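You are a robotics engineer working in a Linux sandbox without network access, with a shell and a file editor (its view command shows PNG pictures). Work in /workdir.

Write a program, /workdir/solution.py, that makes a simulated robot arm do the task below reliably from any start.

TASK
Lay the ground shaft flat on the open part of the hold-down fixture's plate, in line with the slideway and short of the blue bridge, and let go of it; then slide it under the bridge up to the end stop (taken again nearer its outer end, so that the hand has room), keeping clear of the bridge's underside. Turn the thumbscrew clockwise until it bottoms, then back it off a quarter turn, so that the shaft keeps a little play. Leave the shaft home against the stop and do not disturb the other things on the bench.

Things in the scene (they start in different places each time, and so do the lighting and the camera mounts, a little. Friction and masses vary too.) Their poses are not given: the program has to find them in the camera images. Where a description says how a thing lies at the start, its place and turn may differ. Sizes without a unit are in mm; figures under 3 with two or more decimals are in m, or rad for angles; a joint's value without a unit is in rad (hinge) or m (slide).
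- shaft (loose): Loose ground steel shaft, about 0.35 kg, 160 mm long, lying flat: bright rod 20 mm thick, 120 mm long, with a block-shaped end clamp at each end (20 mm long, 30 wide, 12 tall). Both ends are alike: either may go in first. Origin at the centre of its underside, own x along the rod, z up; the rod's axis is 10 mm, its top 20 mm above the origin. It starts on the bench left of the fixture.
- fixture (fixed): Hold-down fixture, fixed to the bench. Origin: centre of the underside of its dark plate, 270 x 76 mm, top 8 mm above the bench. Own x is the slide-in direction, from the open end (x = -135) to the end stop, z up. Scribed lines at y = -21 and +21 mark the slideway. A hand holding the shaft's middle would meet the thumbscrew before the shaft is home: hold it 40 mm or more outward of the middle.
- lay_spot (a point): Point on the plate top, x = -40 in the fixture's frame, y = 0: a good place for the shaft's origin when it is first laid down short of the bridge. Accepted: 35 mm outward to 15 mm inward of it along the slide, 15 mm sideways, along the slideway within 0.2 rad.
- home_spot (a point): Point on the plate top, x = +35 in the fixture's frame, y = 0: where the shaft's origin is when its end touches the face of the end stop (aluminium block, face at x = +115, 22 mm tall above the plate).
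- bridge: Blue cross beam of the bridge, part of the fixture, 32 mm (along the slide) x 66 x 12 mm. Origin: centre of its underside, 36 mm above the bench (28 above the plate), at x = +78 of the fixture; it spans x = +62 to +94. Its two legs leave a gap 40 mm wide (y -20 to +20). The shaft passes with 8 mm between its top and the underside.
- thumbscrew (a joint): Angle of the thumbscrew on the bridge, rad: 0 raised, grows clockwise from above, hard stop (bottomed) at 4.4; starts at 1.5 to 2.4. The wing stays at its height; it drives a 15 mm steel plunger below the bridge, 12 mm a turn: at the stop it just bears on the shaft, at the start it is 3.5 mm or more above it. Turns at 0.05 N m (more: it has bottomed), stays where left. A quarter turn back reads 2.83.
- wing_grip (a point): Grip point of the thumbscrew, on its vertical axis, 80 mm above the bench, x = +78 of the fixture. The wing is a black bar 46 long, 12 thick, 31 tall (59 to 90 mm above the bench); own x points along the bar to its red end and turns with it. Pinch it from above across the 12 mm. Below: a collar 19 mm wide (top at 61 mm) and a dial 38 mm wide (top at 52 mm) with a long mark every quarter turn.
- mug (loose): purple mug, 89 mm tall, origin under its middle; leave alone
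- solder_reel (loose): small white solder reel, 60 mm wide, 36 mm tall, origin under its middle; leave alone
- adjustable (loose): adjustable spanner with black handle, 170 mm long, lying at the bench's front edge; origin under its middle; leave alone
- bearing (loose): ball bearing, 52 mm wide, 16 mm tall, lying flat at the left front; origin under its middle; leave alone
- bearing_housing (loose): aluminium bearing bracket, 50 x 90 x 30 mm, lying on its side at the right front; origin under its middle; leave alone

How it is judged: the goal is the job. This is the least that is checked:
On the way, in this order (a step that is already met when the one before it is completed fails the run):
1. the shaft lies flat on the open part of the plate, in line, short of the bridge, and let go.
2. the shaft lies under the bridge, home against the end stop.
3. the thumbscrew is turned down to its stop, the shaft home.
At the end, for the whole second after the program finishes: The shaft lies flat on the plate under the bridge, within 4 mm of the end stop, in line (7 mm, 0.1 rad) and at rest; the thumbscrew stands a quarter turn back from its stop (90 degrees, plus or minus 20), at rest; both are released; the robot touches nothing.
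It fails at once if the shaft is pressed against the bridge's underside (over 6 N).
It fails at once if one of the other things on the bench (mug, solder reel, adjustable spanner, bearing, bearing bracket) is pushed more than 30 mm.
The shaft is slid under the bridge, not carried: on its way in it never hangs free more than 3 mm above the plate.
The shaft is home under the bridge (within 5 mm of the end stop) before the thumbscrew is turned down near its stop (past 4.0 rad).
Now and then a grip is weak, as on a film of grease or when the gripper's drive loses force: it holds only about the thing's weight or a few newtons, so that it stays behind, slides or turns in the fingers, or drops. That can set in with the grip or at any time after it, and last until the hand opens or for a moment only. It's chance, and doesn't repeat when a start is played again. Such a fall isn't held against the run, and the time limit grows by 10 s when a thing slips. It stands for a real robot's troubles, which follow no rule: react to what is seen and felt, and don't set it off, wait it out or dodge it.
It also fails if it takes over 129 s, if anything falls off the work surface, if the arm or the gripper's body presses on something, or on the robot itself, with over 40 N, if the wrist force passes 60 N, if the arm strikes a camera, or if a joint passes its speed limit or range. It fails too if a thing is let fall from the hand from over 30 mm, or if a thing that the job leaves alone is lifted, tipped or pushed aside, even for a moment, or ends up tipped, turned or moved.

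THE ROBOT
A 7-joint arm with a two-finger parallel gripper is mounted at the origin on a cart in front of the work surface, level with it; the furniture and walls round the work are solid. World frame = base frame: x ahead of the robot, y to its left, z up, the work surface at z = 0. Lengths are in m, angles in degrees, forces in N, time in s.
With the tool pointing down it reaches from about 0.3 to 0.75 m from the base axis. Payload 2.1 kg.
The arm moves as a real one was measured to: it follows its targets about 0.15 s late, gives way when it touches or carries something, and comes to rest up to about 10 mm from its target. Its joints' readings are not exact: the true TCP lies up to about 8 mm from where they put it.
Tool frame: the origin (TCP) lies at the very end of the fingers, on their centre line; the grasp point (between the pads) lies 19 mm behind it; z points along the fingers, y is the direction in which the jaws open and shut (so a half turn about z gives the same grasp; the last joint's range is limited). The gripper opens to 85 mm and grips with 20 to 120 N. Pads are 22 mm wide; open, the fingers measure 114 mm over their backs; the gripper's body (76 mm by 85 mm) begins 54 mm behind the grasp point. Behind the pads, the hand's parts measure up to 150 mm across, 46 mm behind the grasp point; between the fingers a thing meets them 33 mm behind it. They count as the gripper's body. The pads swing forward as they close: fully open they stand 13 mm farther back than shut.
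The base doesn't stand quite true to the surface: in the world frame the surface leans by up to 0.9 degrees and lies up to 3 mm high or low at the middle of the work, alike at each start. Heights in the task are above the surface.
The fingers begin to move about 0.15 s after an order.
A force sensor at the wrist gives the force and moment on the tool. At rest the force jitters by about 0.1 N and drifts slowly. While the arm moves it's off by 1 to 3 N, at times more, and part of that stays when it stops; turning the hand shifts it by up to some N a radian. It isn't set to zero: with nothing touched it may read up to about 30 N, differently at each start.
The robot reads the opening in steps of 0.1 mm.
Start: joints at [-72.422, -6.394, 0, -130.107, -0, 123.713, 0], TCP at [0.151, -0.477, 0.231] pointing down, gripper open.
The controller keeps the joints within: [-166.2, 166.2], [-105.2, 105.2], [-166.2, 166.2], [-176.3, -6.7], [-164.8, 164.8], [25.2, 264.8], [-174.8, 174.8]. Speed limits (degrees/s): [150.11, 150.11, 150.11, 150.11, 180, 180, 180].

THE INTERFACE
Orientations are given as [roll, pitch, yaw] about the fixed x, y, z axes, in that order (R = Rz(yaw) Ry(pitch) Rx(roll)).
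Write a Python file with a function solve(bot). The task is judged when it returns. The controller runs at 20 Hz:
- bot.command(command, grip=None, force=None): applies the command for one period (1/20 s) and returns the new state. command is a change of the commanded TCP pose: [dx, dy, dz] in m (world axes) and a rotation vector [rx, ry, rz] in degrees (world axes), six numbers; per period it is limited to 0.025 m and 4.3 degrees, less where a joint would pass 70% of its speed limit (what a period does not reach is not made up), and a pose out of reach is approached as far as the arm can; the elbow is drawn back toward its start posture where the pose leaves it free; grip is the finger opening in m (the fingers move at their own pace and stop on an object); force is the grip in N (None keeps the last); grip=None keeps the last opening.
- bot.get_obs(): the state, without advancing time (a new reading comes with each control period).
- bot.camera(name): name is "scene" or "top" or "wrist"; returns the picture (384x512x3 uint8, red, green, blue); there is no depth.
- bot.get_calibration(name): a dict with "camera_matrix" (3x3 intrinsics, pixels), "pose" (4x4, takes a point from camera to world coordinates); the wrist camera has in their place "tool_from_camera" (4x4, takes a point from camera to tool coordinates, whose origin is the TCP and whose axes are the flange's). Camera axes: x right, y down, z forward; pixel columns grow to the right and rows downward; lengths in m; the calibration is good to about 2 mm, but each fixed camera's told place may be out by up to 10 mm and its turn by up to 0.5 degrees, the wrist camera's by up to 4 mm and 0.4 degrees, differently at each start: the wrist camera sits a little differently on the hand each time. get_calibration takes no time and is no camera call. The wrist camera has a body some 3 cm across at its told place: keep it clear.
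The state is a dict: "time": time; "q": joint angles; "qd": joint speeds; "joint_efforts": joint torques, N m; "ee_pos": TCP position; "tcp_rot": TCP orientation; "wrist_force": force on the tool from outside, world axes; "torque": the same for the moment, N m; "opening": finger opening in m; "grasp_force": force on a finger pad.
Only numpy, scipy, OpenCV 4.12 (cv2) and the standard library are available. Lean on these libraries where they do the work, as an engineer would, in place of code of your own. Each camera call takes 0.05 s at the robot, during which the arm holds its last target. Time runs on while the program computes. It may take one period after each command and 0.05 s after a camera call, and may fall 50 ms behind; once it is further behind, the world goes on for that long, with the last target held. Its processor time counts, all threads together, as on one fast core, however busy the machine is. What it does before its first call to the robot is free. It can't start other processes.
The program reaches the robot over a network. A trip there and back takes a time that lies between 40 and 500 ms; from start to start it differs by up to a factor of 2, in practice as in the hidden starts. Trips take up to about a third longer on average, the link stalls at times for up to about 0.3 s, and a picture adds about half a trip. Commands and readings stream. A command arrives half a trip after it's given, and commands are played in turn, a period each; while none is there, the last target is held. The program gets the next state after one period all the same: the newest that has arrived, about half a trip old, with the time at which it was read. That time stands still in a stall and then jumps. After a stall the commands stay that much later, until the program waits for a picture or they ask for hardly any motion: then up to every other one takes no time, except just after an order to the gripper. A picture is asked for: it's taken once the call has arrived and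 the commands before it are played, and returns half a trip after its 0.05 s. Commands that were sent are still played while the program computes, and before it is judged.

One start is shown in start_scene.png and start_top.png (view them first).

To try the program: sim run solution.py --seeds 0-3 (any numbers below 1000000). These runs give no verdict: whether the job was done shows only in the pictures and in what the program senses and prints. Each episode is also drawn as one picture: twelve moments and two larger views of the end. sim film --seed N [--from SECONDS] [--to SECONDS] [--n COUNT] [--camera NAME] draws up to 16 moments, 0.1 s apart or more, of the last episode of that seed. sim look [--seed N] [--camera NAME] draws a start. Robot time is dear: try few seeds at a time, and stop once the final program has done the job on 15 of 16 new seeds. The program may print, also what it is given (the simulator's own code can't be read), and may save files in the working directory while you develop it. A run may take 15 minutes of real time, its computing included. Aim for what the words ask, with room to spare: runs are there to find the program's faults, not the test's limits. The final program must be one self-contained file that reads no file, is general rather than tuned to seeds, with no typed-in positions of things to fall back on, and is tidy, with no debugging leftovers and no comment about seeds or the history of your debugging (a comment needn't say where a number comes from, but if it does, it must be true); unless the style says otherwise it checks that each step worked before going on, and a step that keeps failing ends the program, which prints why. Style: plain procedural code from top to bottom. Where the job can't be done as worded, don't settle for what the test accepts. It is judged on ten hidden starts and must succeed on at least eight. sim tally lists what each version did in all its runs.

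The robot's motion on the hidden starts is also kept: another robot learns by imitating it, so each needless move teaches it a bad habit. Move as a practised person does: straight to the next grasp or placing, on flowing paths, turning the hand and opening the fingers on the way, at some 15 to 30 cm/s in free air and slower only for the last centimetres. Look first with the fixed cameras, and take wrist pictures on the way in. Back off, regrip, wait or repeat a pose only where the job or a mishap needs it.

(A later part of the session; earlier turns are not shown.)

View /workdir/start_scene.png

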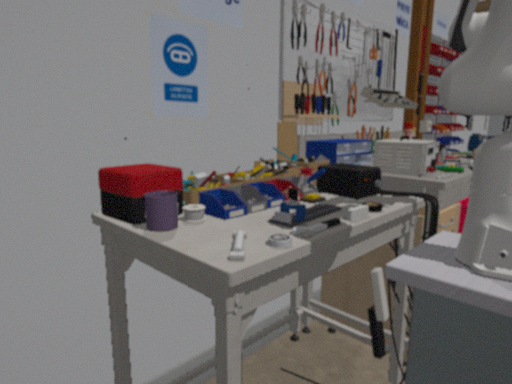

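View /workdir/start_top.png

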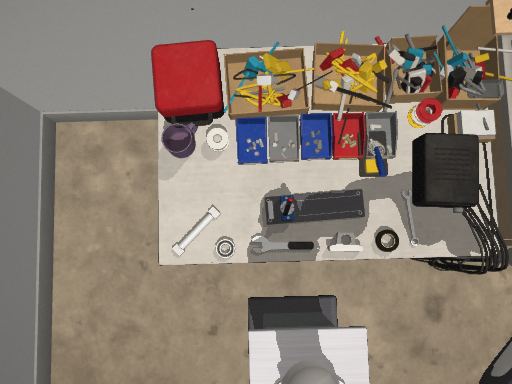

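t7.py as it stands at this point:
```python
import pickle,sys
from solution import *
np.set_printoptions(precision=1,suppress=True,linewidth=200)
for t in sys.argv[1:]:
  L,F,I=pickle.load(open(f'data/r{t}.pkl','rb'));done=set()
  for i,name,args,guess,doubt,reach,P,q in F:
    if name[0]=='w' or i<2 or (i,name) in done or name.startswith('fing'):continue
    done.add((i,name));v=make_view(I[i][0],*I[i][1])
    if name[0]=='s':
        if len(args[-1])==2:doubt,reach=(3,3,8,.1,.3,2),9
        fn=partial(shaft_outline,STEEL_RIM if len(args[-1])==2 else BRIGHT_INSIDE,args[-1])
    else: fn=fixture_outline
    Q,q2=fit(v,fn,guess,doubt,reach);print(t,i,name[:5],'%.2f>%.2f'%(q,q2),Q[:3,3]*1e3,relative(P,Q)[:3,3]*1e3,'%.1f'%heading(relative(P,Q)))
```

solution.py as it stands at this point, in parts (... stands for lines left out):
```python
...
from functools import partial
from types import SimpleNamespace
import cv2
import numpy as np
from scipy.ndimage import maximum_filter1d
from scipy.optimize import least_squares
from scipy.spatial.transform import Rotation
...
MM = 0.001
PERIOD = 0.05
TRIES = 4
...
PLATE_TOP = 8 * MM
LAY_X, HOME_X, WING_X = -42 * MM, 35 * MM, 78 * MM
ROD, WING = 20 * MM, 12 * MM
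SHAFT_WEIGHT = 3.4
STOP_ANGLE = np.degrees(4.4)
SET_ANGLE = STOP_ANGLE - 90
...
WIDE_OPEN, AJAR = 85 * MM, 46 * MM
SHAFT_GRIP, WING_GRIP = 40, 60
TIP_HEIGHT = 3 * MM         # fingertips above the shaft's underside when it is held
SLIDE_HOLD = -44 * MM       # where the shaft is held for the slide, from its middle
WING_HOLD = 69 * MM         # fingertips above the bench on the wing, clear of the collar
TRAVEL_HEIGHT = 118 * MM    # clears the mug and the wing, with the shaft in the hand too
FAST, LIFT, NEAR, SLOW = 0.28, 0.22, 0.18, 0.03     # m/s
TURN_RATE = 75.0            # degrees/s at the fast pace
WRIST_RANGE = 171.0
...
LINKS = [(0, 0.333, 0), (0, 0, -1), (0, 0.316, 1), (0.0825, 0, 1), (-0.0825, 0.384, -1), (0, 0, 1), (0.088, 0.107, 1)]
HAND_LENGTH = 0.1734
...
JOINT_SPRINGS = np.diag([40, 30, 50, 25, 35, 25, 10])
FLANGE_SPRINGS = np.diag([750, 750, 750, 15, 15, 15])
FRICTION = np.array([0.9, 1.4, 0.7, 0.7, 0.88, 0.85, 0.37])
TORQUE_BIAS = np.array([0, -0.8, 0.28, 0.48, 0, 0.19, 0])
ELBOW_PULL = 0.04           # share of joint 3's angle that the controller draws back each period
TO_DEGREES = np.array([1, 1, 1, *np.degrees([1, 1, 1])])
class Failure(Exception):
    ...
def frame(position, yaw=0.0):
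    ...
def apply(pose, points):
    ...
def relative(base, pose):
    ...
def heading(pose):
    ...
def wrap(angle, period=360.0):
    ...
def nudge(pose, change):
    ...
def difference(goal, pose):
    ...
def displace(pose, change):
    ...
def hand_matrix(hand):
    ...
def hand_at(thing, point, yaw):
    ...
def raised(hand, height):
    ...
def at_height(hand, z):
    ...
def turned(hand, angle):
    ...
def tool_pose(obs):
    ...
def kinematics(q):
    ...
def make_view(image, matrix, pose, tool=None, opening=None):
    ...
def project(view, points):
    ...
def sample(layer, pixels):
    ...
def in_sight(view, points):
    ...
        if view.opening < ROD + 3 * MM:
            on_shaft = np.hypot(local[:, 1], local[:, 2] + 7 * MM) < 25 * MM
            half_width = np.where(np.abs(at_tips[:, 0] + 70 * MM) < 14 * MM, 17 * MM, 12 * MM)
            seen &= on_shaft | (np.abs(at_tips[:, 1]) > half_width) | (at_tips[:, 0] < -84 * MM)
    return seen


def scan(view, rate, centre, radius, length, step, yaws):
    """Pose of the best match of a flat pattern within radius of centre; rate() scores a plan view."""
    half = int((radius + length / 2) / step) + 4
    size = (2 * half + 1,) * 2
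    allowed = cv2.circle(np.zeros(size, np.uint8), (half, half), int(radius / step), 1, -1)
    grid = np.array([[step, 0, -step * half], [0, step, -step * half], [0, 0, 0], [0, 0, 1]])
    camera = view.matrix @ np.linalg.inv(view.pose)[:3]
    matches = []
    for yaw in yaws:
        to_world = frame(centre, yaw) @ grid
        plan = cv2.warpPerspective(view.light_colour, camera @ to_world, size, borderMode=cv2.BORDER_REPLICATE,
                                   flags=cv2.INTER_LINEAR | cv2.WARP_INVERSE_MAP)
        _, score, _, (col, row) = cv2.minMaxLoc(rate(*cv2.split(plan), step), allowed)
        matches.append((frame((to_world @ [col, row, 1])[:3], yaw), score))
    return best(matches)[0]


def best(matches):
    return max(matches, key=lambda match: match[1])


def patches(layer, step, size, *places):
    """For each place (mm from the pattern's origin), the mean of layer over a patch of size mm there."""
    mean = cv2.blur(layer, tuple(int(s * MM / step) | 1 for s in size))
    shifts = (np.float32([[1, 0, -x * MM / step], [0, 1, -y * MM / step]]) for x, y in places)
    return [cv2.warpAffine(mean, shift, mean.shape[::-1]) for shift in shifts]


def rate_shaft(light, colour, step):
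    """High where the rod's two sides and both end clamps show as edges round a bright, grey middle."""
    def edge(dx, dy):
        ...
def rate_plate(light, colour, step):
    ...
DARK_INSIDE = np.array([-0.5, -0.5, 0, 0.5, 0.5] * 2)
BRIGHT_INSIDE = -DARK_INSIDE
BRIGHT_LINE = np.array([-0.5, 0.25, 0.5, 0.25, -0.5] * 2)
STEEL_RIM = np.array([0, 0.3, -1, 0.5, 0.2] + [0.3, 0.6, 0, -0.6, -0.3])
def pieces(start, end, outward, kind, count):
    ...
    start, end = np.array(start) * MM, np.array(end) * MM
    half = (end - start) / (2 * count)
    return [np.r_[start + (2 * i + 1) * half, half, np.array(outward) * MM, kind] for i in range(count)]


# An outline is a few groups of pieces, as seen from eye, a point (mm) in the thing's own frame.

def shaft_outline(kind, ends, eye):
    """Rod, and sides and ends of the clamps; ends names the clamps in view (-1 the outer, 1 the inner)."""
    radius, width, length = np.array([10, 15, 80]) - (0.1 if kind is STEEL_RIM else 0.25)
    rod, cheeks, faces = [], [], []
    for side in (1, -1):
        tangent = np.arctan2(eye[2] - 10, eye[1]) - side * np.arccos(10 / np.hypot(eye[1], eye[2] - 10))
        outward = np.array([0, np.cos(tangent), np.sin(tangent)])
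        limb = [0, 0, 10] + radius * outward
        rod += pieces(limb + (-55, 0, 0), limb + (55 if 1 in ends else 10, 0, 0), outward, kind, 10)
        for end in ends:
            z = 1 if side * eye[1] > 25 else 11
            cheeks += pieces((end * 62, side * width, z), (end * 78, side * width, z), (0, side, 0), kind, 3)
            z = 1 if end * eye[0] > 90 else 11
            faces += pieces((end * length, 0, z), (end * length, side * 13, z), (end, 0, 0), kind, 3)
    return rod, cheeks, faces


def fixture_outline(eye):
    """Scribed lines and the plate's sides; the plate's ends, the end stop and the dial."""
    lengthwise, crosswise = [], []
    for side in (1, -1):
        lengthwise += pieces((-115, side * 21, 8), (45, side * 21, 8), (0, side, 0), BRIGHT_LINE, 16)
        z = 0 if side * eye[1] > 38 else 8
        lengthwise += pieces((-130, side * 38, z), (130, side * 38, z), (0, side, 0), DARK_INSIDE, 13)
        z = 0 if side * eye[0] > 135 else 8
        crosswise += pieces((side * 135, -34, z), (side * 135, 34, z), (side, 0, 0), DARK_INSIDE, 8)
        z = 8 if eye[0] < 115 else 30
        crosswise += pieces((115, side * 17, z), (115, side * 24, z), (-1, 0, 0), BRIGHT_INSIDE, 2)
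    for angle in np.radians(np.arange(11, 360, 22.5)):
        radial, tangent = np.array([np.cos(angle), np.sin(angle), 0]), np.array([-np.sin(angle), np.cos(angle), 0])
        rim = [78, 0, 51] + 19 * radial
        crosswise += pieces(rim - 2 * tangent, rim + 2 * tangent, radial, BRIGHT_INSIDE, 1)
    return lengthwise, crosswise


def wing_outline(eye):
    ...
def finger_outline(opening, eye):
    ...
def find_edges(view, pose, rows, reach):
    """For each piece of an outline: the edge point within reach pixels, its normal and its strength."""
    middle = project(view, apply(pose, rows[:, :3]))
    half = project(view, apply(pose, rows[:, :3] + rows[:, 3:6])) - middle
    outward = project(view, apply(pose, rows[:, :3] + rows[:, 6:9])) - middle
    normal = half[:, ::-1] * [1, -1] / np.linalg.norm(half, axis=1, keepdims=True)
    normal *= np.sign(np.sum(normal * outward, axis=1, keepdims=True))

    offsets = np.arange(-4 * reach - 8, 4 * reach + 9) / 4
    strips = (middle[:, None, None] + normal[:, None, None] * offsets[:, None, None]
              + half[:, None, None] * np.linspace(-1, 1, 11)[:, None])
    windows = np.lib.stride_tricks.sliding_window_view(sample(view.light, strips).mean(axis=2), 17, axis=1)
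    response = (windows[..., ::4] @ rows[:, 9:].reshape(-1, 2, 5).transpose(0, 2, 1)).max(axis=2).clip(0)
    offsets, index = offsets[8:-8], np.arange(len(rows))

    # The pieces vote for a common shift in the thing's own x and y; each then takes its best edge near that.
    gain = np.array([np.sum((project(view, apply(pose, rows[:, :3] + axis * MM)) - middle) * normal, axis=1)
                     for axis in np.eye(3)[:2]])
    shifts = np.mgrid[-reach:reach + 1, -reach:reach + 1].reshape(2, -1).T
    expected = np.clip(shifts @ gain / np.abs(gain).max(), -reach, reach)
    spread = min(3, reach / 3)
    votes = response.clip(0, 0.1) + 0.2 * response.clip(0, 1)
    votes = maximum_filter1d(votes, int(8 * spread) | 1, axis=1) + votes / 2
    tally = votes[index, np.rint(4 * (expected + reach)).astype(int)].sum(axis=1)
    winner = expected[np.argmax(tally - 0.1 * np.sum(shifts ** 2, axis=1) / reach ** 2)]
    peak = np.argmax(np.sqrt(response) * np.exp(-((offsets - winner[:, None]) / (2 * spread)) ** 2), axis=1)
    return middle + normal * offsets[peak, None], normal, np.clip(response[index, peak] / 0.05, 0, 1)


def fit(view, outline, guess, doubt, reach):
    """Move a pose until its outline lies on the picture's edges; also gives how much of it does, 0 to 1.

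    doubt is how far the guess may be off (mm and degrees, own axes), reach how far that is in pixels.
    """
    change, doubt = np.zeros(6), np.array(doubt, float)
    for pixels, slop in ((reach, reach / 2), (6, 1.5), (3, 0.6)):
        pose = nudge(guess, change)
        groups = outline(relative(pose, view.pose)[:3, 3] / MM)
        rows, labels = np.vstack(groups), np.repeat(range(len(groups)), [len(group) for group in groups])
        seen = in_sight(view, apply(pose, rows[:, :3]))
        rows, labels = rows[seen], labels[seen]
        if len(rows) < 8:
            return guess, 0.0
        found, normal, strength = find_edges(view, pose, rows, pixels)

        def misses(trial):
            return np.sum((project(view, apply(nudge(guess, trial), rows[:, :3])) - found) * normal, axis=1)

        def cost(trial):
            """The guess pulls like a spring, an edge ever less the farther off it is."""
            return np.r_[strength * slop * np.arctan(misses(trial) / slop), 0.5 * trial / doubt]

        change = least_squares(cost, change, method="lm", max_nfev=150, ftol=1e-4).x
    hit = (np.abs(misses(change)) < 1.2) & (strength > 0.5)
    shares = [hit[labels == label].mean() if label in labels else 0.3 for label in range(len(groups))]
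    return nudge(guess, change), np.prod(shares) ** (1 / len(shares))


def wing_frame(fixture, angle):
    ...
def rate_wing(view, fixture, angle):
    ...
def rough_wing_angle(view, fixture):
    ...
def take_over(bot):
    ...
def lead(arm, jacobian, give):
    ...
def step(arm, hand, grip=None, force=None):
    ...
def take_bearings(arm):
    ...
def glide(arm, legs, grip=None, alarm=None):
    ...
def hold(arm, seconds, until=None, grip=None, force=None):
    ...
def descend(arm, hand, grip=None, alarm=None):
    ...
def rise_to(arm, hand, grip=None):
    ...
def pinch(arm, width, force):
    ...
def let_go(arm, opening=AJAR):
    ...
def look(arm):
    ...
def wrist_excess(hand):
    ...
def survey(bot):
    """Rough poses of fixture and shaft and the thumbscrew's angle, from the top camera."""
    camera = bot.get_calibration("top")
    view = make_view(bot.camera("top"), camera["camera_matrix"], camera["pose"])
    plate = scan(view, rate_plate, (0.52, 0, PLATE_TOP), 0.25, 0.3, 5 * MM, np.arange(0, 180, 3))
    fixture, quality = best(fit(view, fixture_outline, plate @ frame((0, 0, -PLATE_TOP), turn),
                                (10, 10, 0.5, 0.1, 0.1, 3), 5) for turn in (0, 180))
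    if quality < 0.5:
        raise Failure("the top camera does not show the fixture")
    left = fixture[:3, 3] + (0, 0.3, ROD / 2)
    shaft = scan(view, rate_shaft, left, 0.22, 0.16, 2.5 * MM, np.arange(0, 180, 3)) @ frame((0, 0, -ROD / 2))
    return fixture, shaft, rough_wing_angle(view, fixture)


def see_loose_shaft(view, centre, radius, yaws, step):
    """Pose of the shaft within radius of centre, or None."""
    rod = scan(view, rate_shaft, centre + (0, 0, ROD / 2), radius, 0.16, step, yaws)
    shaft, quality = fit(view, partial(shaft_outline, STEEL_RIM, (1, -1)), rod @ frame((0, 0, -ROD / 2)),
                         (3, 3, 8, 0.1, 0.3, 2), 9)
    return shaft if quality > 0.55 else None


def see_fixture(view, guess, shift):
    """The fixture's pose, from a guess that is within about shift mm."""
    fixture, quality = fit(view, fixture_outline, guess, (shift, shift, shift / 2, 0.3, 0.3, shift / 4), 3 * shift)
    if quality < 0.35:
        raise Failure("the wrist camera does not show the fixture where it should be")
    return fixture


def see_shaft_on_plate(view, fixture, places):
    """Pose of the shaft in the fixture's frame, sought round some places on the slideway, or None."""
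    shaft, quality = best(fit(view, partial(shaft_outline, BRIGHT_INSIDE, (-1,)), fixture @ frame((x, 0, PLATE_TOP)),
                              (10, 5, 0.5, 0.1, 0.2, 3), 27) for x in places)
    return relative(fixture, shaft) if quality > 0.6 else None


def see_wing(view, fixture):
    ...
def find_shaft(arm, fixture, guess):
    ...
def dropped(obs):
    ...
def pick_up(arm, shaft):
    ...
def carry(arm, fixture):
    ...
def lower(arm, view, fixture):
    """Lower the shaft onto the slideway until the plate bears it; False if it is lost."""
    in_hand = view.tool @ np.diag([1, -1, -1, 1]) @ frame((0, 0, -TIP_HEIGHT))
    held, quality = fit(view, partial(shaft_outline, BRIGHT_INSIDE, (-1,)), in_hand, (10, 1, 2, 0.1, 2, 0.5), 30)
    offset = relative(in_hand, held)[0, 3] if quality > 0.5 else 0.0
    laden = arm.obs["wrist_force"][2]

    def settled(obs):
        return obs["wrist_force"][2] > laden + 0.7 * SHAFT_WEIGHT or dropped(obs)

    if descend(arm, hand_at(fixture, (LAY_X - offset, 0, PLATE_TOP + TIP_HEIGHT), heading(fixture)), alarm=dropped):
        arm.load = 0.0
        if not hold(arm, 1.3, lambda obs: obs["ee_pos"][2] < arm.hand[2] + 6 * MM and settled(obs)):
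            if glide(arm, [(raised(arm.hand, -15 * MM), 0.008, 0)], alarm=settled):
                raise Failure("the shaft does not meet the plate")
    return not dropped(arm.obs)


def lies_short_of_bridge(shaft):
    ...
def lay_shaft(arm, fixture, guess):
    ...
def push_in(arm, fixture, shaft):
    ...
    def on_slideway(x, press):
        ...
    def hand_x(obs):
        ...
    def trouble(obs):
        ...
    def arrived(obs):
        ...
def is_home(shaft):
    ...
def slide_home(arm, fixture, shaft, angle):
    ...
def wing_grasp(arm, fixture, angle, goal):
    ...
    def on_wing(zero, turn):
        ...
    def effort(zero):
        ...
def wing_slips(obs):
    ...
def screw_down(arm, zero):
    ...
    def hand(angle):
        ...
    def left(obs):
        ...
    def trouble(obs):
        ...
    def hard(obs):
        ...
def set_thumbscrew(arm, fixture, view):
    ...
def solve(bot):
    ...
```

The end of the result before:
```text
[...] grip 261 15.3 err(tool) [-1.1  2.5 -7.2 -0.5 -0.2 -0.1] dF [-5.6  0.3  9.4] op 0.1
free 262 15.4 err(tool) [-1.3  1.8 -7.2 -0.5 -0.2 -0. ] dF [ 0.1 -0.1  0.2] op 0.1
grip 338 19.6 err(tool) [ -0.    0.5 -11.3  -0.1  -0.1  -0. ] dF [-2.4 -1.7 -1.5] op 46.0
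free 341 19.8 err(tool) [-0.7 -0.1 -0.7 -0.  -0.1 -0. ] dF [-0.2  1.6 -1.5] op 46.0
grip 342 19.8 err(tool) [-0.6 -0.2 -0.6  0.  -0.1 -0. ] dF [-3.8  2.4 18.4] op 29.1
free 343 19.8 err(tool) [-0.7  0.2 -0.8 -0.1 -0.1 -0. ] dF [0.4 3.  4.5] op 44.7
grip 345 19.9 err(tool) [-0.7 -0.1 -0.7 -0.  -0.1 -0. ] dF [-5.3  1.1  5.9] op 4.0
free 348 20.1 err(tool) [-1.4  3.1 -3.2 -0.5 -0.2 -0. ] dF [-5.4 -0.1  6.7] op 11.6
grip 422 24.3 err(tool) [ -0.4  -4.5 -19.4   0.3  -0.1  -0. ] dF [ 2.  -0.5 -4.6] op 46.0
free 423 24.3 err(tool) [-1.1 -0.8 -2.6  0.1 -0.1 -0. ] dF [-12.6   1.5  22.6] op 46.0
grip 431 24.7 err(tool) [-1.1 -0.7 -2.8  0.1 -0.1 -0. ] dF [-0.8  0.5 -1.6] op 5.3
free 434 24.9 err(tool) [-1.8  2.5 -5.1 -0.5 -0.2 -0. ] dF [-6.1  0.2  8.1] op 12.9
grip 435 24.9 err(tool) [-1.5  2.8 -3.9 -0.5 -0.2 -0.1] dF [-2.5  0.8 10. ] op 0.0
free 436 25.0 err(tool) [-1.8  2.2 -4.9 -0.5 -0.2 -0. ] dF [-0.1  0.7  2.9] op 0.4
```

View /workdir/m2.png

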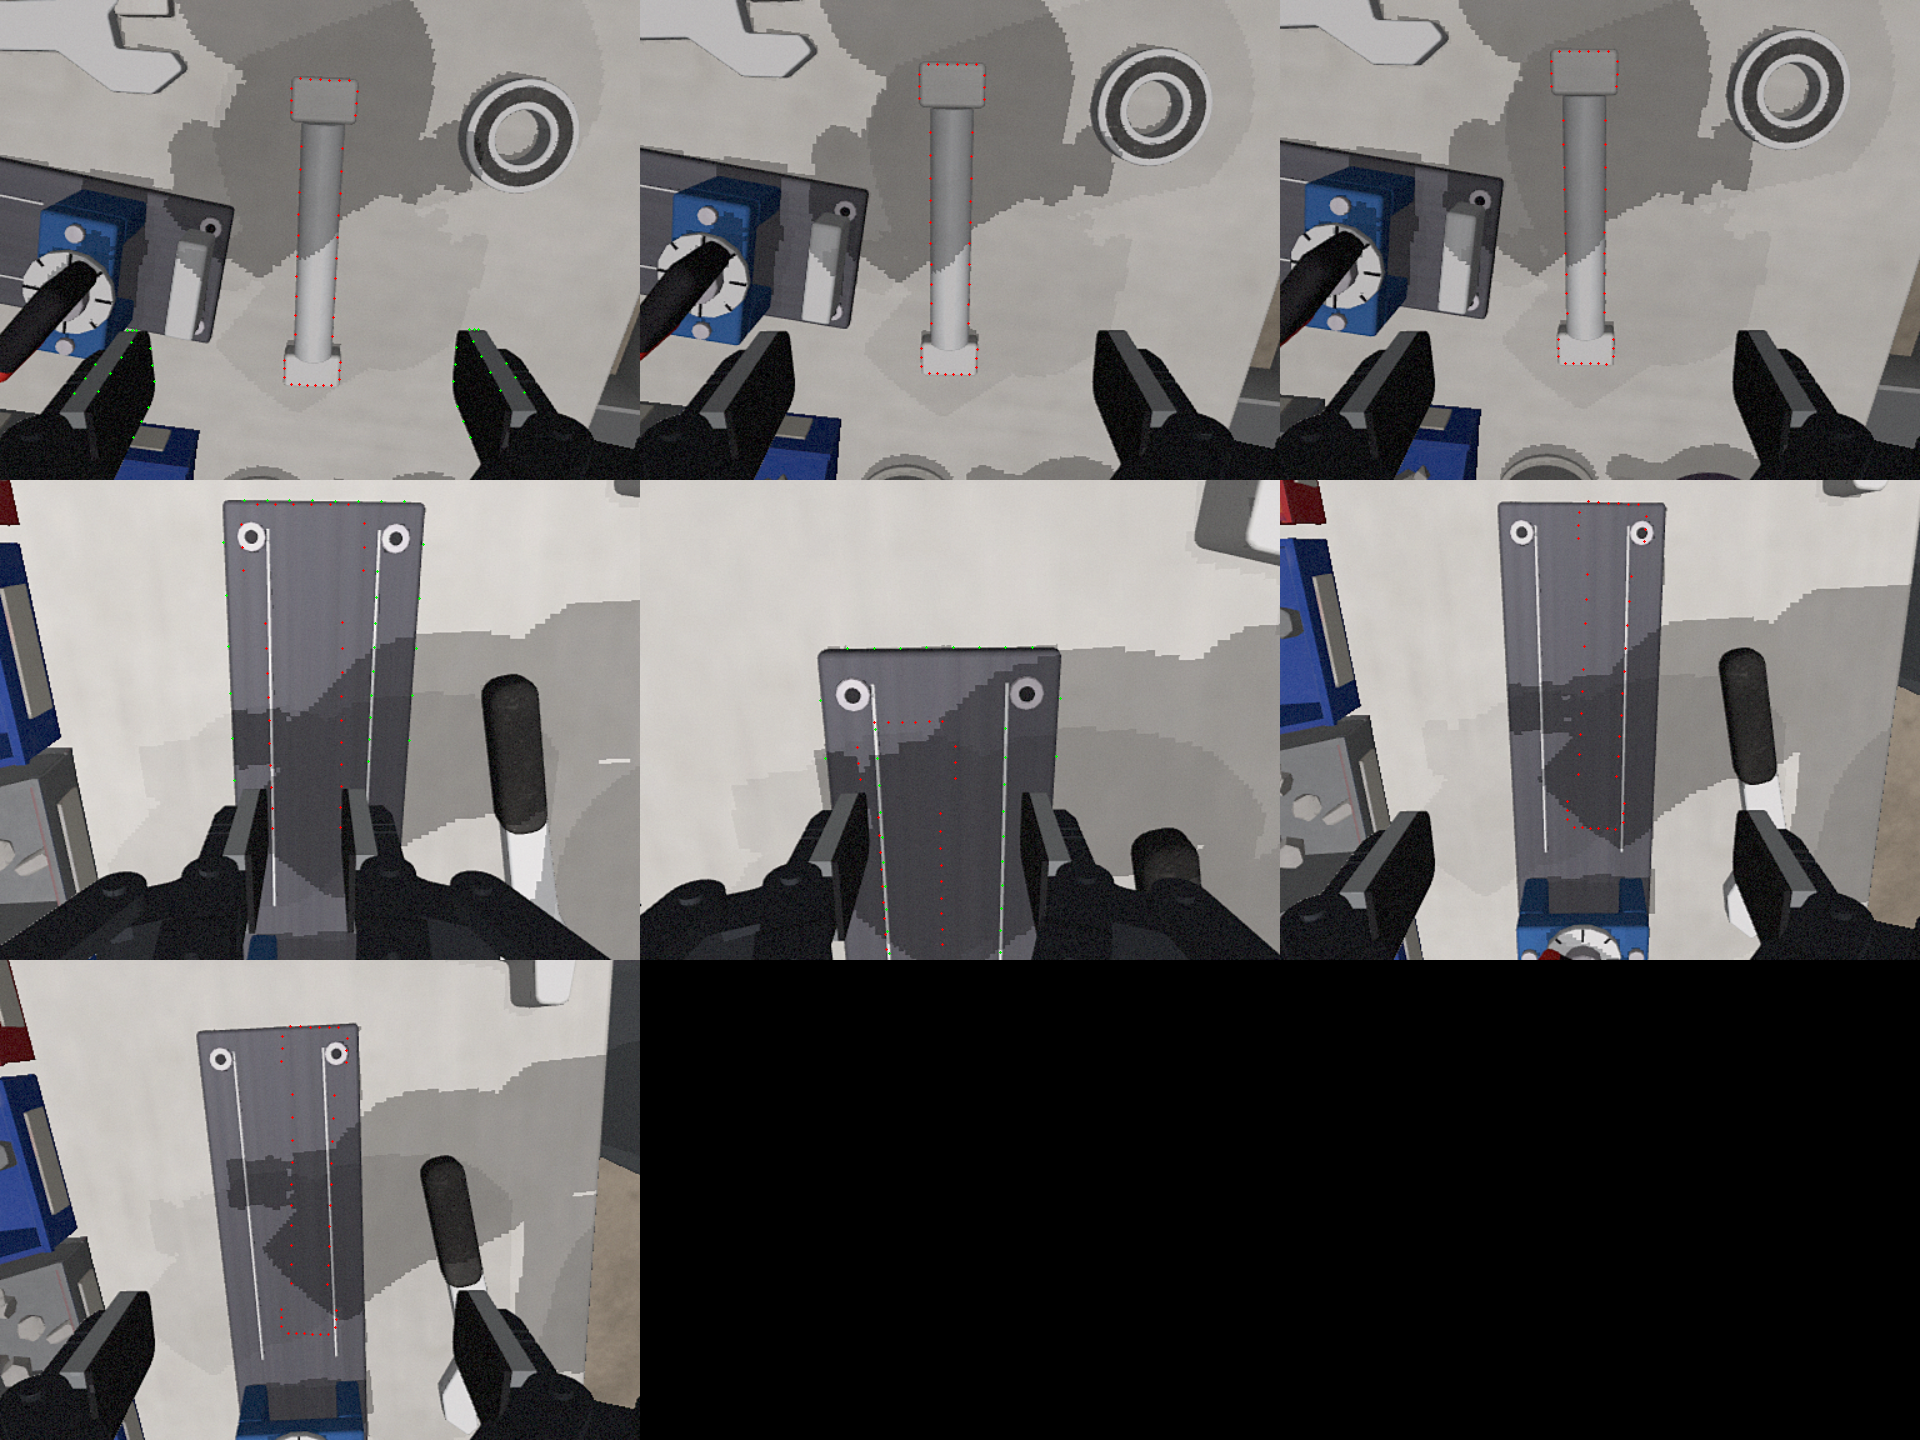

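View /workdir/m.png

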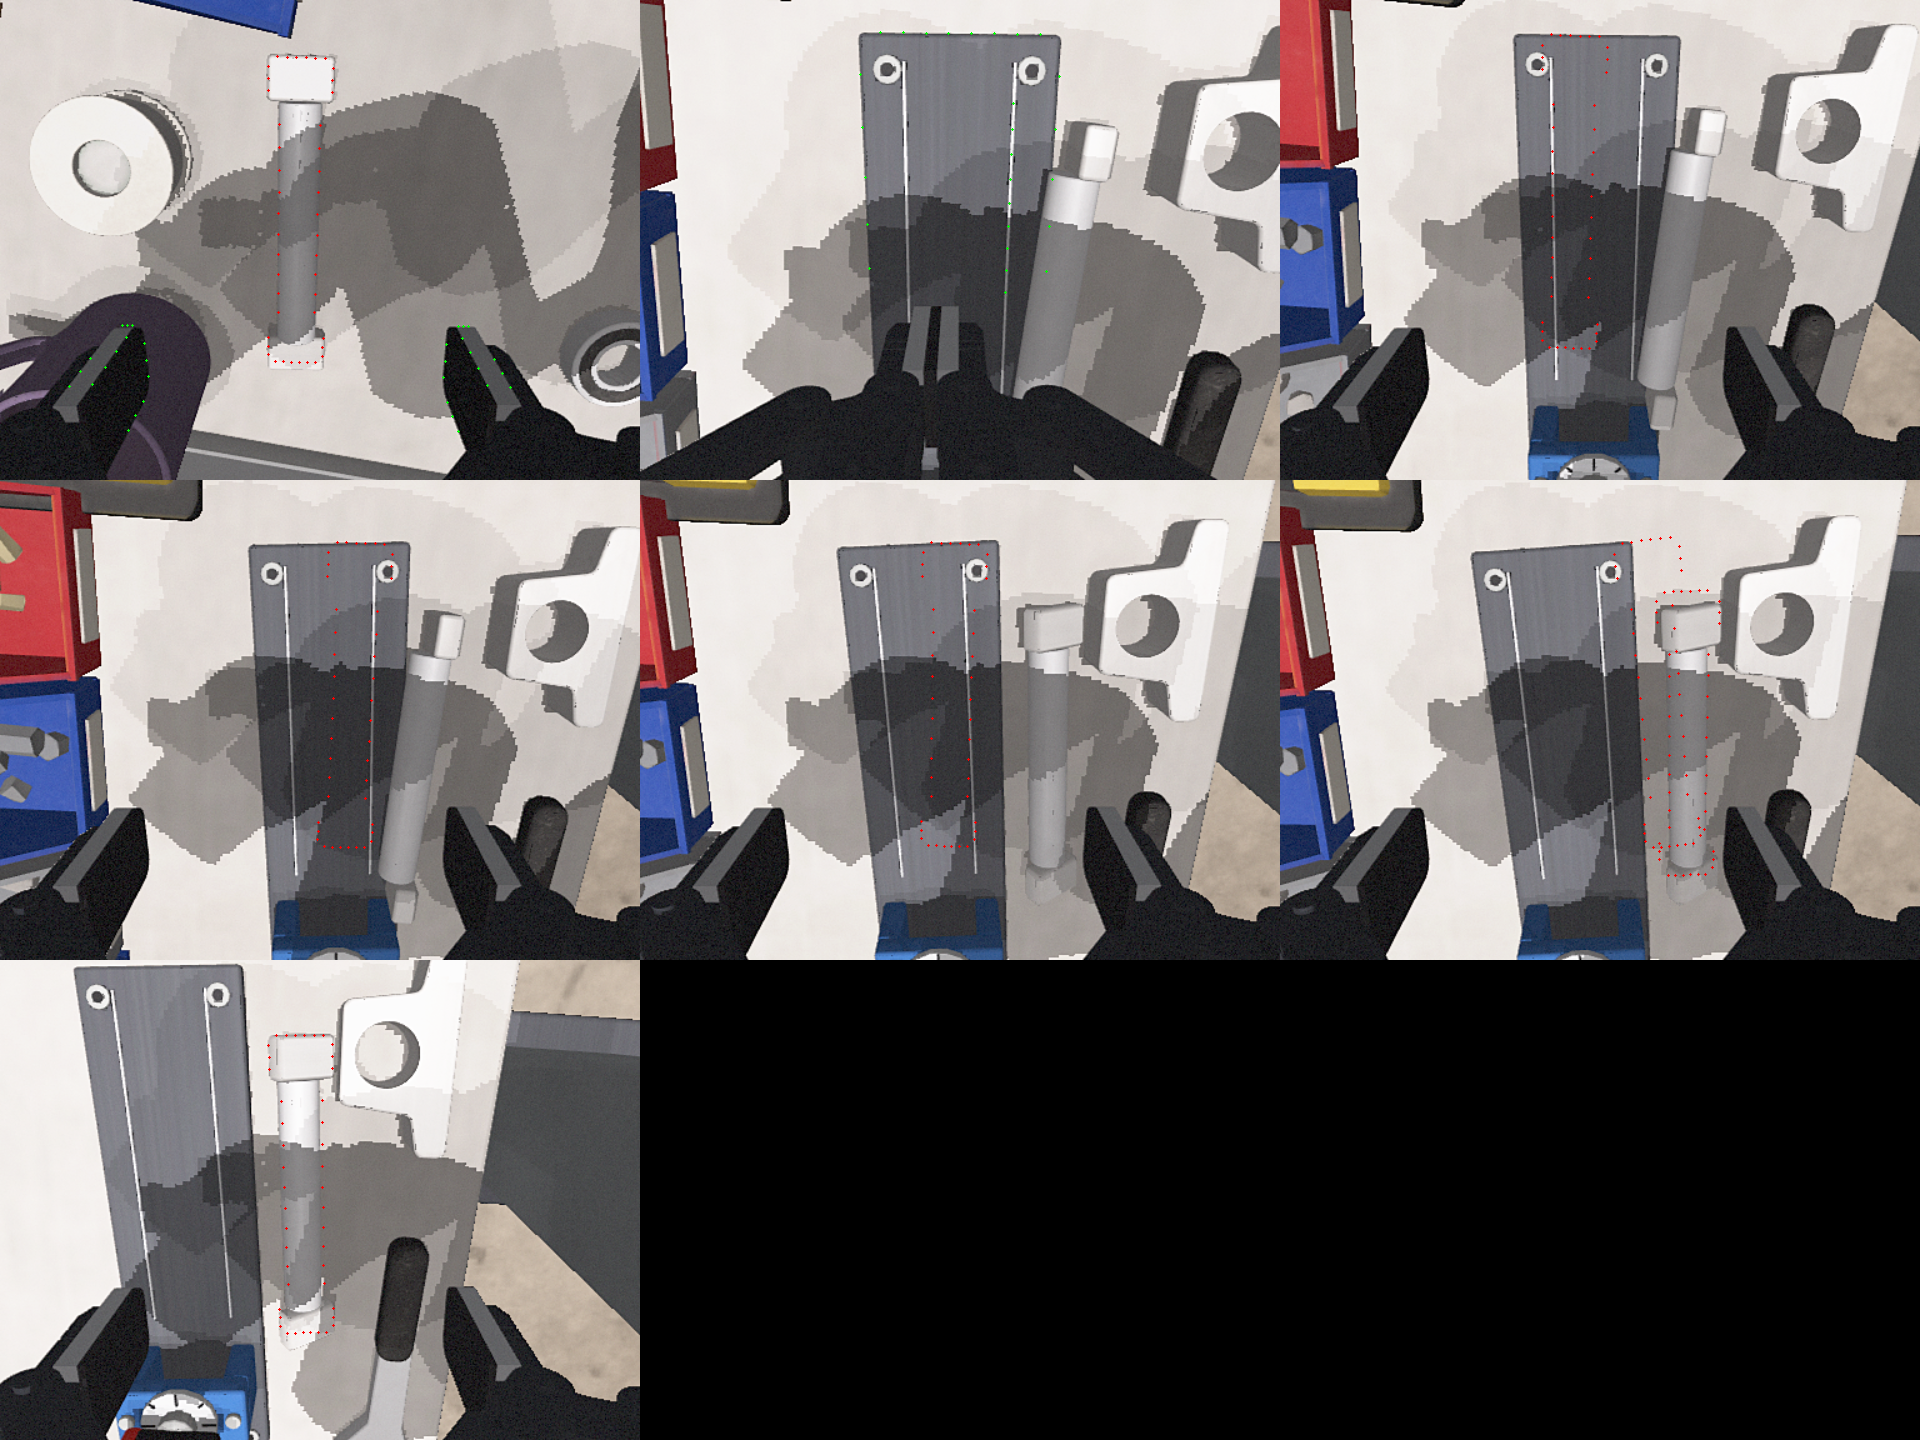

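```bash
cd /workdir; python3 -c "
import cv2,numpy as np,pickle
np.set_printoptions(linewidth=200)
L,F,I=pickle.load(open('data/r45259.pkl','rb'));a=I[2][0]
print(a[275:305,222:252].mean((1,2)).round());print(a[35:52,222:252].mean((1,2)).round())
L,F,J=pickle.load(open('data/r72139.pkl','rb'))
cv2.imwrite('m2.png',np.hstack([cv2.resize(b,None,fx=4,fy=4,interpolation=0) for b in (a[30:310,180:300,::-1],J[4][0][60:340,150:330,::-1])]))"
```

View /workdir/m2.png

```text
[197. 202. 206. 206. 207. 206. 205. 206. 204. 203. 204. 205. 205. 207. 209. 209. 208. 211. 216. 225. 187. 201. 204. 204. 204. 205. 205. 204. 205. 206.]
[187. 188. 187. 187. 188. 188. 188. 188. 157. 103. 189. 215. 238. 236. 235. 235. 235.]
```

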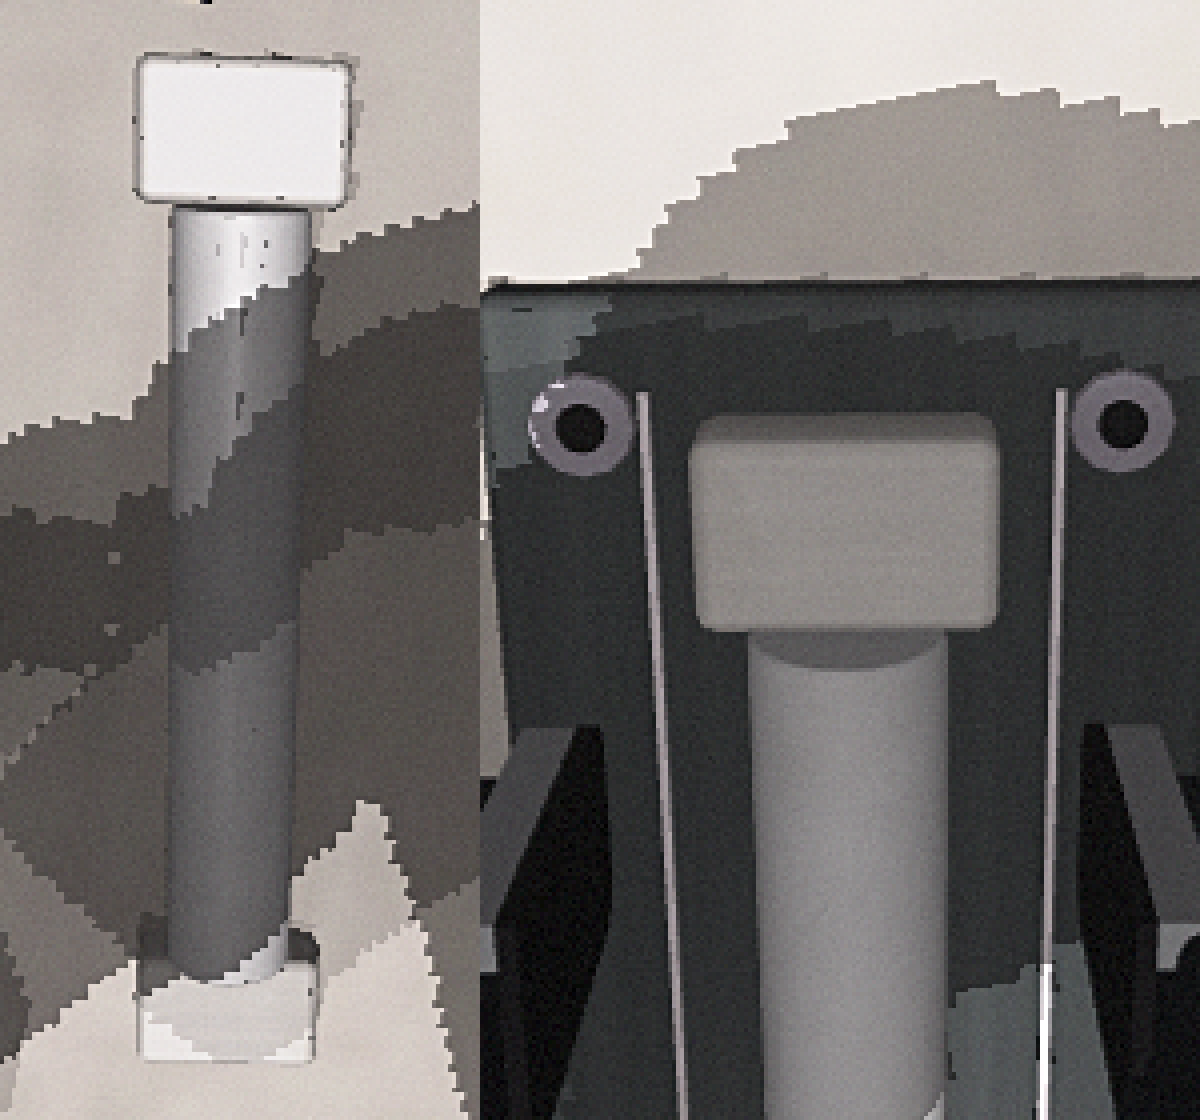

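```bash
cd /workdir; python3 - <<'E'
s=open('solution.py').read()
def r(a,b):
    global s
    assert a in s,a
    s=s.replace(a,b)
def rep(a,b,new):
    global s
    i=s.index(a);j=s.index(b,i) if b else len(s);s=s[:i]+new+s[j:]
rep('def scan(','def best','''def scan(view, rate, centre, radius, length, step, yaws):
    """Poses where a flat pattern may lie within radius of centre, best first; rate() scores a plan view."""
    half = int((radius + length / 2) / step) + 4
    size = (2 * half + 1,) * 2
    grid = np.array([[step, 0, -step * half], [0, step, -step * half], [0, 0, 0], [0, 0, 1]])
    camera = view.matrix @ np.linalg.inv(view.pose)[:3]
    matches = []
    for yaw in yaws:
        to_world = frame(centre, yaw) @ grid
        plan = cv2.warpPerspective(view.light_colour, camera @ to_world, size, borderMode=cv2.BORDER_REPLICATE,
                                   flags=cv2.INTER_LINEAR | cv2.WARP_INVERSE_MAP)
        scores = rate(*cv2.split(plan), step)
        allowed = cv2.circle(np.zeros(size, np.uint8), (half, half), int(radius / step), 1, -1)
        for _ in range(3):
            _, score, _, peak = cv2.minMaxLoc(scores, allowed)
            cv2.circle(allowed, peak, int(12 * MM / step), 0, -1)
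            matches.append((frame((to_world @ [*peak, 1])[:3], yaw), score))
    poses = []
    for pose, _ in sorted(matches, key=lambda match: -match[1]):
        if len(poses) < 8 and all(np.linalg.norm(pose[:3, 3] - other[:3, 3]) > 10 * MM for other in poses):
            poses.append(pose)
    return poses


''')
rep('def shaft_outline','def fixture_outline','''def limb(eye, centres, radius, side):
    """Outermost edge, on one side, of some cylinders along x: a point on it and its outward direction."""
    rays = eye[1:] - centres
    angles = np.arctan2(rays[:, 1], rays[:, 0]) - side * np.arccos(radius / np.linalg.norm(rays, axis=1))
    outermost = np.argmax(side * angles)
    outward = np.array([0, np.cos(angles[outermost]), np.sin(angles[outermost])])
    return [0, *centres[outermost]] + radius * outward, outward


def shaft_outline(kind, ends, roll, eye):
    """The rod's sides, and the sides and ends of the clamps in ends (-1 the outer, 1 the inner).

    The clamps are turned by roll degrees about the rod, whose axis stays 10 mm above the origin.
    """
    inset = 0.1 if kind is STEEL_RIM else 0.25
    corners = np.array([[-13.5, 0.5], [13.5, 0.5], [13.5, -8.5], [-13.5, -8.5]]) @ frame((0, 0, 0), -roll)[:2, :2] + (0, 10)
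    x = np.array([1, 0, 0])
    groups = []
    for side in (1, -1):
        point, outward = limb(eye, np.array([[0, 10]]), 10 - inset, side)
        groups.append(pieces(point - 55 * x, point + (55 if 1 in ends else 10) * x, outward, kind, 10))
        point, outward = limb(eye, corners, 1.5 - inset, side)
        groups.append([row for end in ends for row in pieces(point + 62 * end * x, point + 78 * end * x, outward, kind, 3)])
    for end in ends:
        face_shows = 1 if end * eye[0] > 90 else -1
        rows = []
        for first, second in zip(corners, np.roll(corners, -1, axis=0)):
            width = np.linalg.norm(second - first)
            rise = (second - first)[0] / width
            if face_shows * rise < -0.5:
                first, second = ([end * (80 - inset), y, z + np.sign(rise) / 2] for y, z in (first, second))
                rows += pieces(first, second, end * x, kind, int(width / 4))
        groups.append(rows)
    return groups


''')
r('''    return middle + normal * offsets[peak, None], normal, np.clip(response[index, peak] / 0.05, 0, 1)''',
'''    clear = 0.02 + 4 * np.exp(-sample(view.light, middle[:, None])[:, 0])
    return middle + normal * offsets[peak, None], normal, np.clip(response[index, peak] / clear, 0, 1)''')
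r("if label in labels else 0.3 for","if label in labels else 0.1 for")
r("np.prod(shares) ** (1 / len(shares))","np.prod(0.05 + 0.95 * np.array(shares)) ** (1 / len(shares))")
r("partial(shaft_outline, BRIGHT_INSIDE, (-1,))","partial(shaft_outline, BRIGHT_INSIDE, (-1,), 0)")
r("5 * MM, np.arange(0, 180, 3))\n    fixture","5 * MM, np.arange(0, 180, 3))[0]\n    fixture")
r("2.5 * MM, np.arange(0, 180, 3)) @","2.5 * MM, np.arange(0, 180, 3))[0] @")
rep('def see_loose_shaft','def see_fixture','''def see_loose_shaft(view, centre, radius, yaws, step, rolls):
    """The shaft within radius of centre as (pose, roll), or None. It may lie higher, or lean if it has fallen."""
    doubt = (3, 3, 8, 0.1, 0.3 if len(rolls) == 1 else 4, 2)
    matches = []
    for rod in scan(view, rate_shaft, centre + (0, 0, ROD / 2), radius, 0.16, step, yaws):
        ray = view.pose[:3, 3] - rod[:3, 3]
        for roll in rolls:
            for height in (0, 8 * MM):
                guess = frame(ray * height / ray[2] - (0, 0, ROD / 2)) @ rod
                shaft, quality = fit(view, partial(shaft_outline, STEEL_RIM, (1, -1), roll), guess, doubt, 15)
                matches.append(((shaft, roll), quality))
        if best(matches)[1] > 0.85:
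            break
    found, quality = best(matches)
    return found if quality > 0.7 else None


''')
open('solution.py','w').write(s)
E
cat > t8.py <<'E'
import pickle,sys,time
import solution as S
from solution import *
from multiprocessing import Pool
np.set_printoptions(precision=1,suppress=True,linewidth=200)
jobs=[]
for t in sys.argv[1:]:
  L,F,I=pickle.load(open(f'data/r{t}.pkl','rb'));done=set()
  for i,name,args,guess,doubt,reach,P,q in F:
    if name[0]=='s' and (1,-1) in [a for a in args if isinstance(a,tuple)] and i not in done: done.add(i);jobs.append((t,i,I[i],guess))
_f=S.fit
def job(a):
    t,i,im,guess=a;v=make_view(im[0],*im[1]);out=''
    for rad,yaws,st,rolls in ((.04,heading(guess)+np.arange(-6,7,2),.001,(0,)),(.12,np.arange(0,180,3),.0015,(0,90,-90,146,-146))):
        rec=[]
        def f(v,o,*a):P,q=_f(v,o,*a);rec.append((q,o.args[2],P));return P,q
        S.fit=f;t0=time.time();g=guess[:3,3].copy();g[2]=0 if i==2 else .004;r=see_loose_shaft(v,g,rad,yaws,st,rolls);rec.sort(key=lambda x:-x[0]);q,roll,P=rec[0]
        oth=max([x[0] for x in rec if x[1]!=roll or np.linalg.norm(P[:2,3]-x[2][:2,3])>.01],default=0)
        out+=' | q %.2f roll %4d %s pitch %.1f next %.2f %.1fs'%(q,roll,P[:3,3]*1e3,np.degrees(P[2,0]),oth,time.time()-t0)
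    return t,i,out
for x in Pool(4).map(job,jobs):print(*x)
E
python3 t8.py 42177 40873 88559 72139 29751 89965 45259;sed -i 's/args\[-1\])==2 else BRIGHT_INSIDE,args\[-1\])/args[1])==2 else BRIGHT_INSIDE,args[1],0)/; s/len(args\[-1\])==2:doubt/len(args[1])==2:doubt/' t7.py; python3 t7.py 42177 40873 88559 72139 29751 89965| grep -v "1.00>1.00 .*[ []0\.[0-3]\?\] "
```

```text
42177 2  | q 1.00 roll    0 [459.4 276.4   6.8] pitch -0.2 next 0.00 0.1s | q 1.00 roll    0 [459.8 276.3   3. ] pitch -3.3 next 0.90 0.9s
40873 2  | q 1.00 roll    0 [486.5 318.2   6.1] pitch 0.2 next 0.00 0.1s | q 1.00 roll    0 [487.  318.4  -0.5] pitch 6.1 next 0.86 0.9s
88559 2  | q 0.97 roll    0 [456.6 368.    6.8] pitch 0.2 next 0.00 0.1s | q 1.00 roll    0 [457.5 368.2  -0.1] pitch 5.8 next 0.82 0.6s
72139 2  | q 1.00 roll    0 [503.8 220.8   3.6] pitch 0.2 next 0.00 0.1s | q 1.00 roll    0 [504.7 221.5  -4.3] pitch 6.8 next 0.90 0.9s
29751 2  | q 1.00 roll    0 [500.2 301.9   3.3] pitch -0.1 next 0.00 0.1s | q 1.00 roll    0 [500.7 301.6  -1.3] pitch -4.0 next 0.90 0.6s
89965 2  | q 1.00 roll    0 [484.8 223.5   6.1] pitch 0.3 next 0.00 0.1s | q 1.00 roll    0 [485.7 223.7   0.6] pitch 4.6 next 0.90 0.9s
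89965 3  | q 1.00 roll    0 [487.4 223.3   5.5] pitch 0.1 next 0.00 0.1s | q 1.00 roll    0 [487.7 223.3   2. ] pitch 3.1 next 0.81 0.9s
89965 4  | q 1.00 roll    0 [488.1 222.4   5. ] pitch 0.2 next 0.00 0.1s | q 1.00 roll    0 [488.5 222.3   0.2] pitch 4.6 next 0.83 0.8s
89965 7  | q 0.48 roll    0 [489.6 -12.7  10.5] pitch 0.0 next 0.46 0.2s | q 0.50 roll  146 [497.8  45.4  12.6] pitch -1.7 next 0.50 1.7s
89965 8  | q 0.55 roll    0 [485.6 -13.3  10.6] pitch 0.0 next 0.51 0.3s | q 0.62 roll    0 [512.2  47.7  13.2] pitch -0.3 next 0.61 2.2s
45259 2  | q 1.00 roll    0 [587.4 260.9   3.7] pitch 0.2 next 0.00 0.1s | q 1.00 roll    0 [587.4 261.2   0.4] pitch 5.3 next 0.90 0.8s
45259 4  | q 0.50 roll    0 [484.  -79.4   5.4] pitch 0.0 next 0.49 0.3s | q 0.97 roll   90 [453.1 -49.2  10.6] pitch 5.1 next 0.76 0.9s
45259 5  | q 0.84 roll    0 [448.8 -49.5   1.4] pitch -0.0 next 0.57 0.2s | q 1.00 roll   90 [450.9 -49.5  11.4] pitch 4.3 next 0.82 0.6s
45259 6  | q 0.50 roll    0 [482.8 -42.6   5.1] pitch -0.0 next 0.48 0.3s | q 1.00 roll  146 [430.1 -51.9  -0.3] pitch 2.7 next 0.82 0.6s
45259 7  | q 0.87 roll    0 [428.5 -52.1  -0.3] pitch -0.1 next 0.00 0.1s | q 1.00 roll  146 [429.4 -51.4  -1.3] pitch 2.6 next 0.72 0.6s
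45259 8  | q 0.73 roll    0 [439.2 -30.8   7.9] pitch -0.0 next 0.71 0.2s | q 1.00 roll  146 [430.8 -51.5  -0.8] pitch 3.1 next 0.88 0.5s
42177 2 shaft 1.00>1.00 [459.4 276.4   6.9] [-1.   0.2 -1.6] -0.2
42177 3 fixtu 0.79>1.00 [497.8  23.1   3.1] [ -0.7   1.  -15.3] -0.2
42177 3 shaft 1.00>1.00 [508.9 -21.7  96.7] [ 0.1 -0.1 -1.6] 0.0
40873 2 shaft 1.00>1.00 [486.5 318.2   6.2] [ 0.8  0.2 -2.4] 0.1
40873 3 fixtu 0.95>1.00 [528.3  49.9   3.1] [-0.  -0.1  0. ] -0.1
40873 3 shaft 0.79>0.55 [521.5   4.6  96.3] [ 0.2 -0.1 -1.7] -0.1
40873 4 fixtu 1.00>1.00 [528.5  51.    3.2] [ 0.  -0.  -0.1] -0.0
40873 4 shaft 1.00>1.00 [522.4   8.9  10.7] [ 0.2 -0.  -0.4] 0.0
40873 5 fixtu 0.79>0.85 [528.1  50.1   3.1] [-0.   0.  -0.1] -0.0
40873 5 shaft 1.00>1.00 [535.1  83.6  11.2] [ 0.  -0.1 -0.2] -0.1
40873 6 fixtu 0.83>0.86 [527.4  51.1   3.4] [-0.1  0.  -0.1] 0.0
88559 2 shaft 0.45>0.92 [456.5 368.1   6.9] [-2.7  0.2  3.8] -0.3
88559 3 shaft 1.00>1.00 [518.7 -17.2  68.4] [ 0.1 -0.  -1.4] 0.0
88559 4 fixtu 1.00>1.00 [520.9  27.5   2.8] [ 0.1 -0.  -0.2] 0.0
88559 4 shaft 1.00>1.00 [514.6 -16.   11.5] [ 0.3  0.  -0.4] -0.0
88559 5 fixtu 0.74>0.78 [520.5  28.3   2.7] [ 0.   0.1 -0.4] 0.0
88559 5 shaft 1.00>1.00 [525.4  62.1  11.3] [ 0.1  0.2 -0.2] 0.1
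88559 6 fixtu 0.87>0.85 [520.2  27.7   2.7] [-0.1 -0.   0. ] 0.1
88559 7 fixtu 1.00>1.00 [521.7  27.7   2. ] [-0.  -0.1  0. ] -0.0
72139 3 shaft 1.00>1.00 [488.2 -83.4  68.2] [ 0.  -0.1 -2.1] -0.0
72139 4 fixtu 1.00>1.00 [498.8 -42.    2.7] [-0.   0.  -0.1] -0.0
72139 4 shaft 1.00>1.00 [491.1 -84.7  10.7] [-2.6  0.  -0.4] 0.0
72139 5 fixtu 0.90>0.89 [498.5 -41.7   2.7] [ 0.1  0.  -0. ] 0.0
72139 5 shaft 1.00>1.00 [505.2  -8.   10.6] [ 0.1  0.  -0.1] -0.2
72139 6 fixtu 0.87>0.85 [498.1 -41.4   2.3] [ 0.3  0.  -0.1] 0.1
72139 7 fixtu 1.00>1.00 [499.2 -41.9   1.6] [-0.  -0.  -0.1] -0.0
29751 2 shaft 1.00>1.00 [500.1 302.    3.4] [-0.6 -0.  -1.1] -0.1
29751 3 shaft 1.00>1.00 [513.2  -1.6  68.5] [ 0.1 -0.  -1.3] 0.0
29751 4 fixtu 1.00>1.00 [521.   47.1   2.8] [ 0.  -0.  -0.2] -0.0
29751 4 shaft 1.00>1.00 [516.1   8.3  10.7] [ 0.3 -0.  -0.5] 0.0
29751 5 fixtu 0.84>0.82 [520.7  46.5   3. ] [-0.3  0.  -0.2] -0.0
29751 5 shaft 0.87>1.00 [525.5  80.7  11.1] [ 0.1 -0.1 -0.2] -0.2
29751 6 fixtu 0.85>0.88 [520.1  46.8   2.8] [-0.5 -0.   0.3] 0.0
89965 2 shaft 1.00>1.00 [484.7 223.5   6.1] [-0.  0. -0.] -0.0
89965 3 shaft 1.00>1.00 [487.3 223.3   5.6] [ 0. -0. -0.] 0.0
89965 5 shaft 0.63>0.43 [504.1  -7.3  78.4] [0.  0.  0.3] 0.0
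89965 6 fixtu 1.00>1.00 [503.2  42.6   4.9] [-0.  0. -0.] -0.0
89965 6 shaft 0.38>0.20 [511.1   8.8  12.9] [ 0.1  0.  -0.1] 0.1
89965 7 shaft 0.67>0.41 [489.8 -13.1  11. ] [-0.   0.1 -0. ] 0.0
89965 8 shaft 0.56>0.37 [488.  -13.3   9.8] [-0. -0.  0.] 0.1
```

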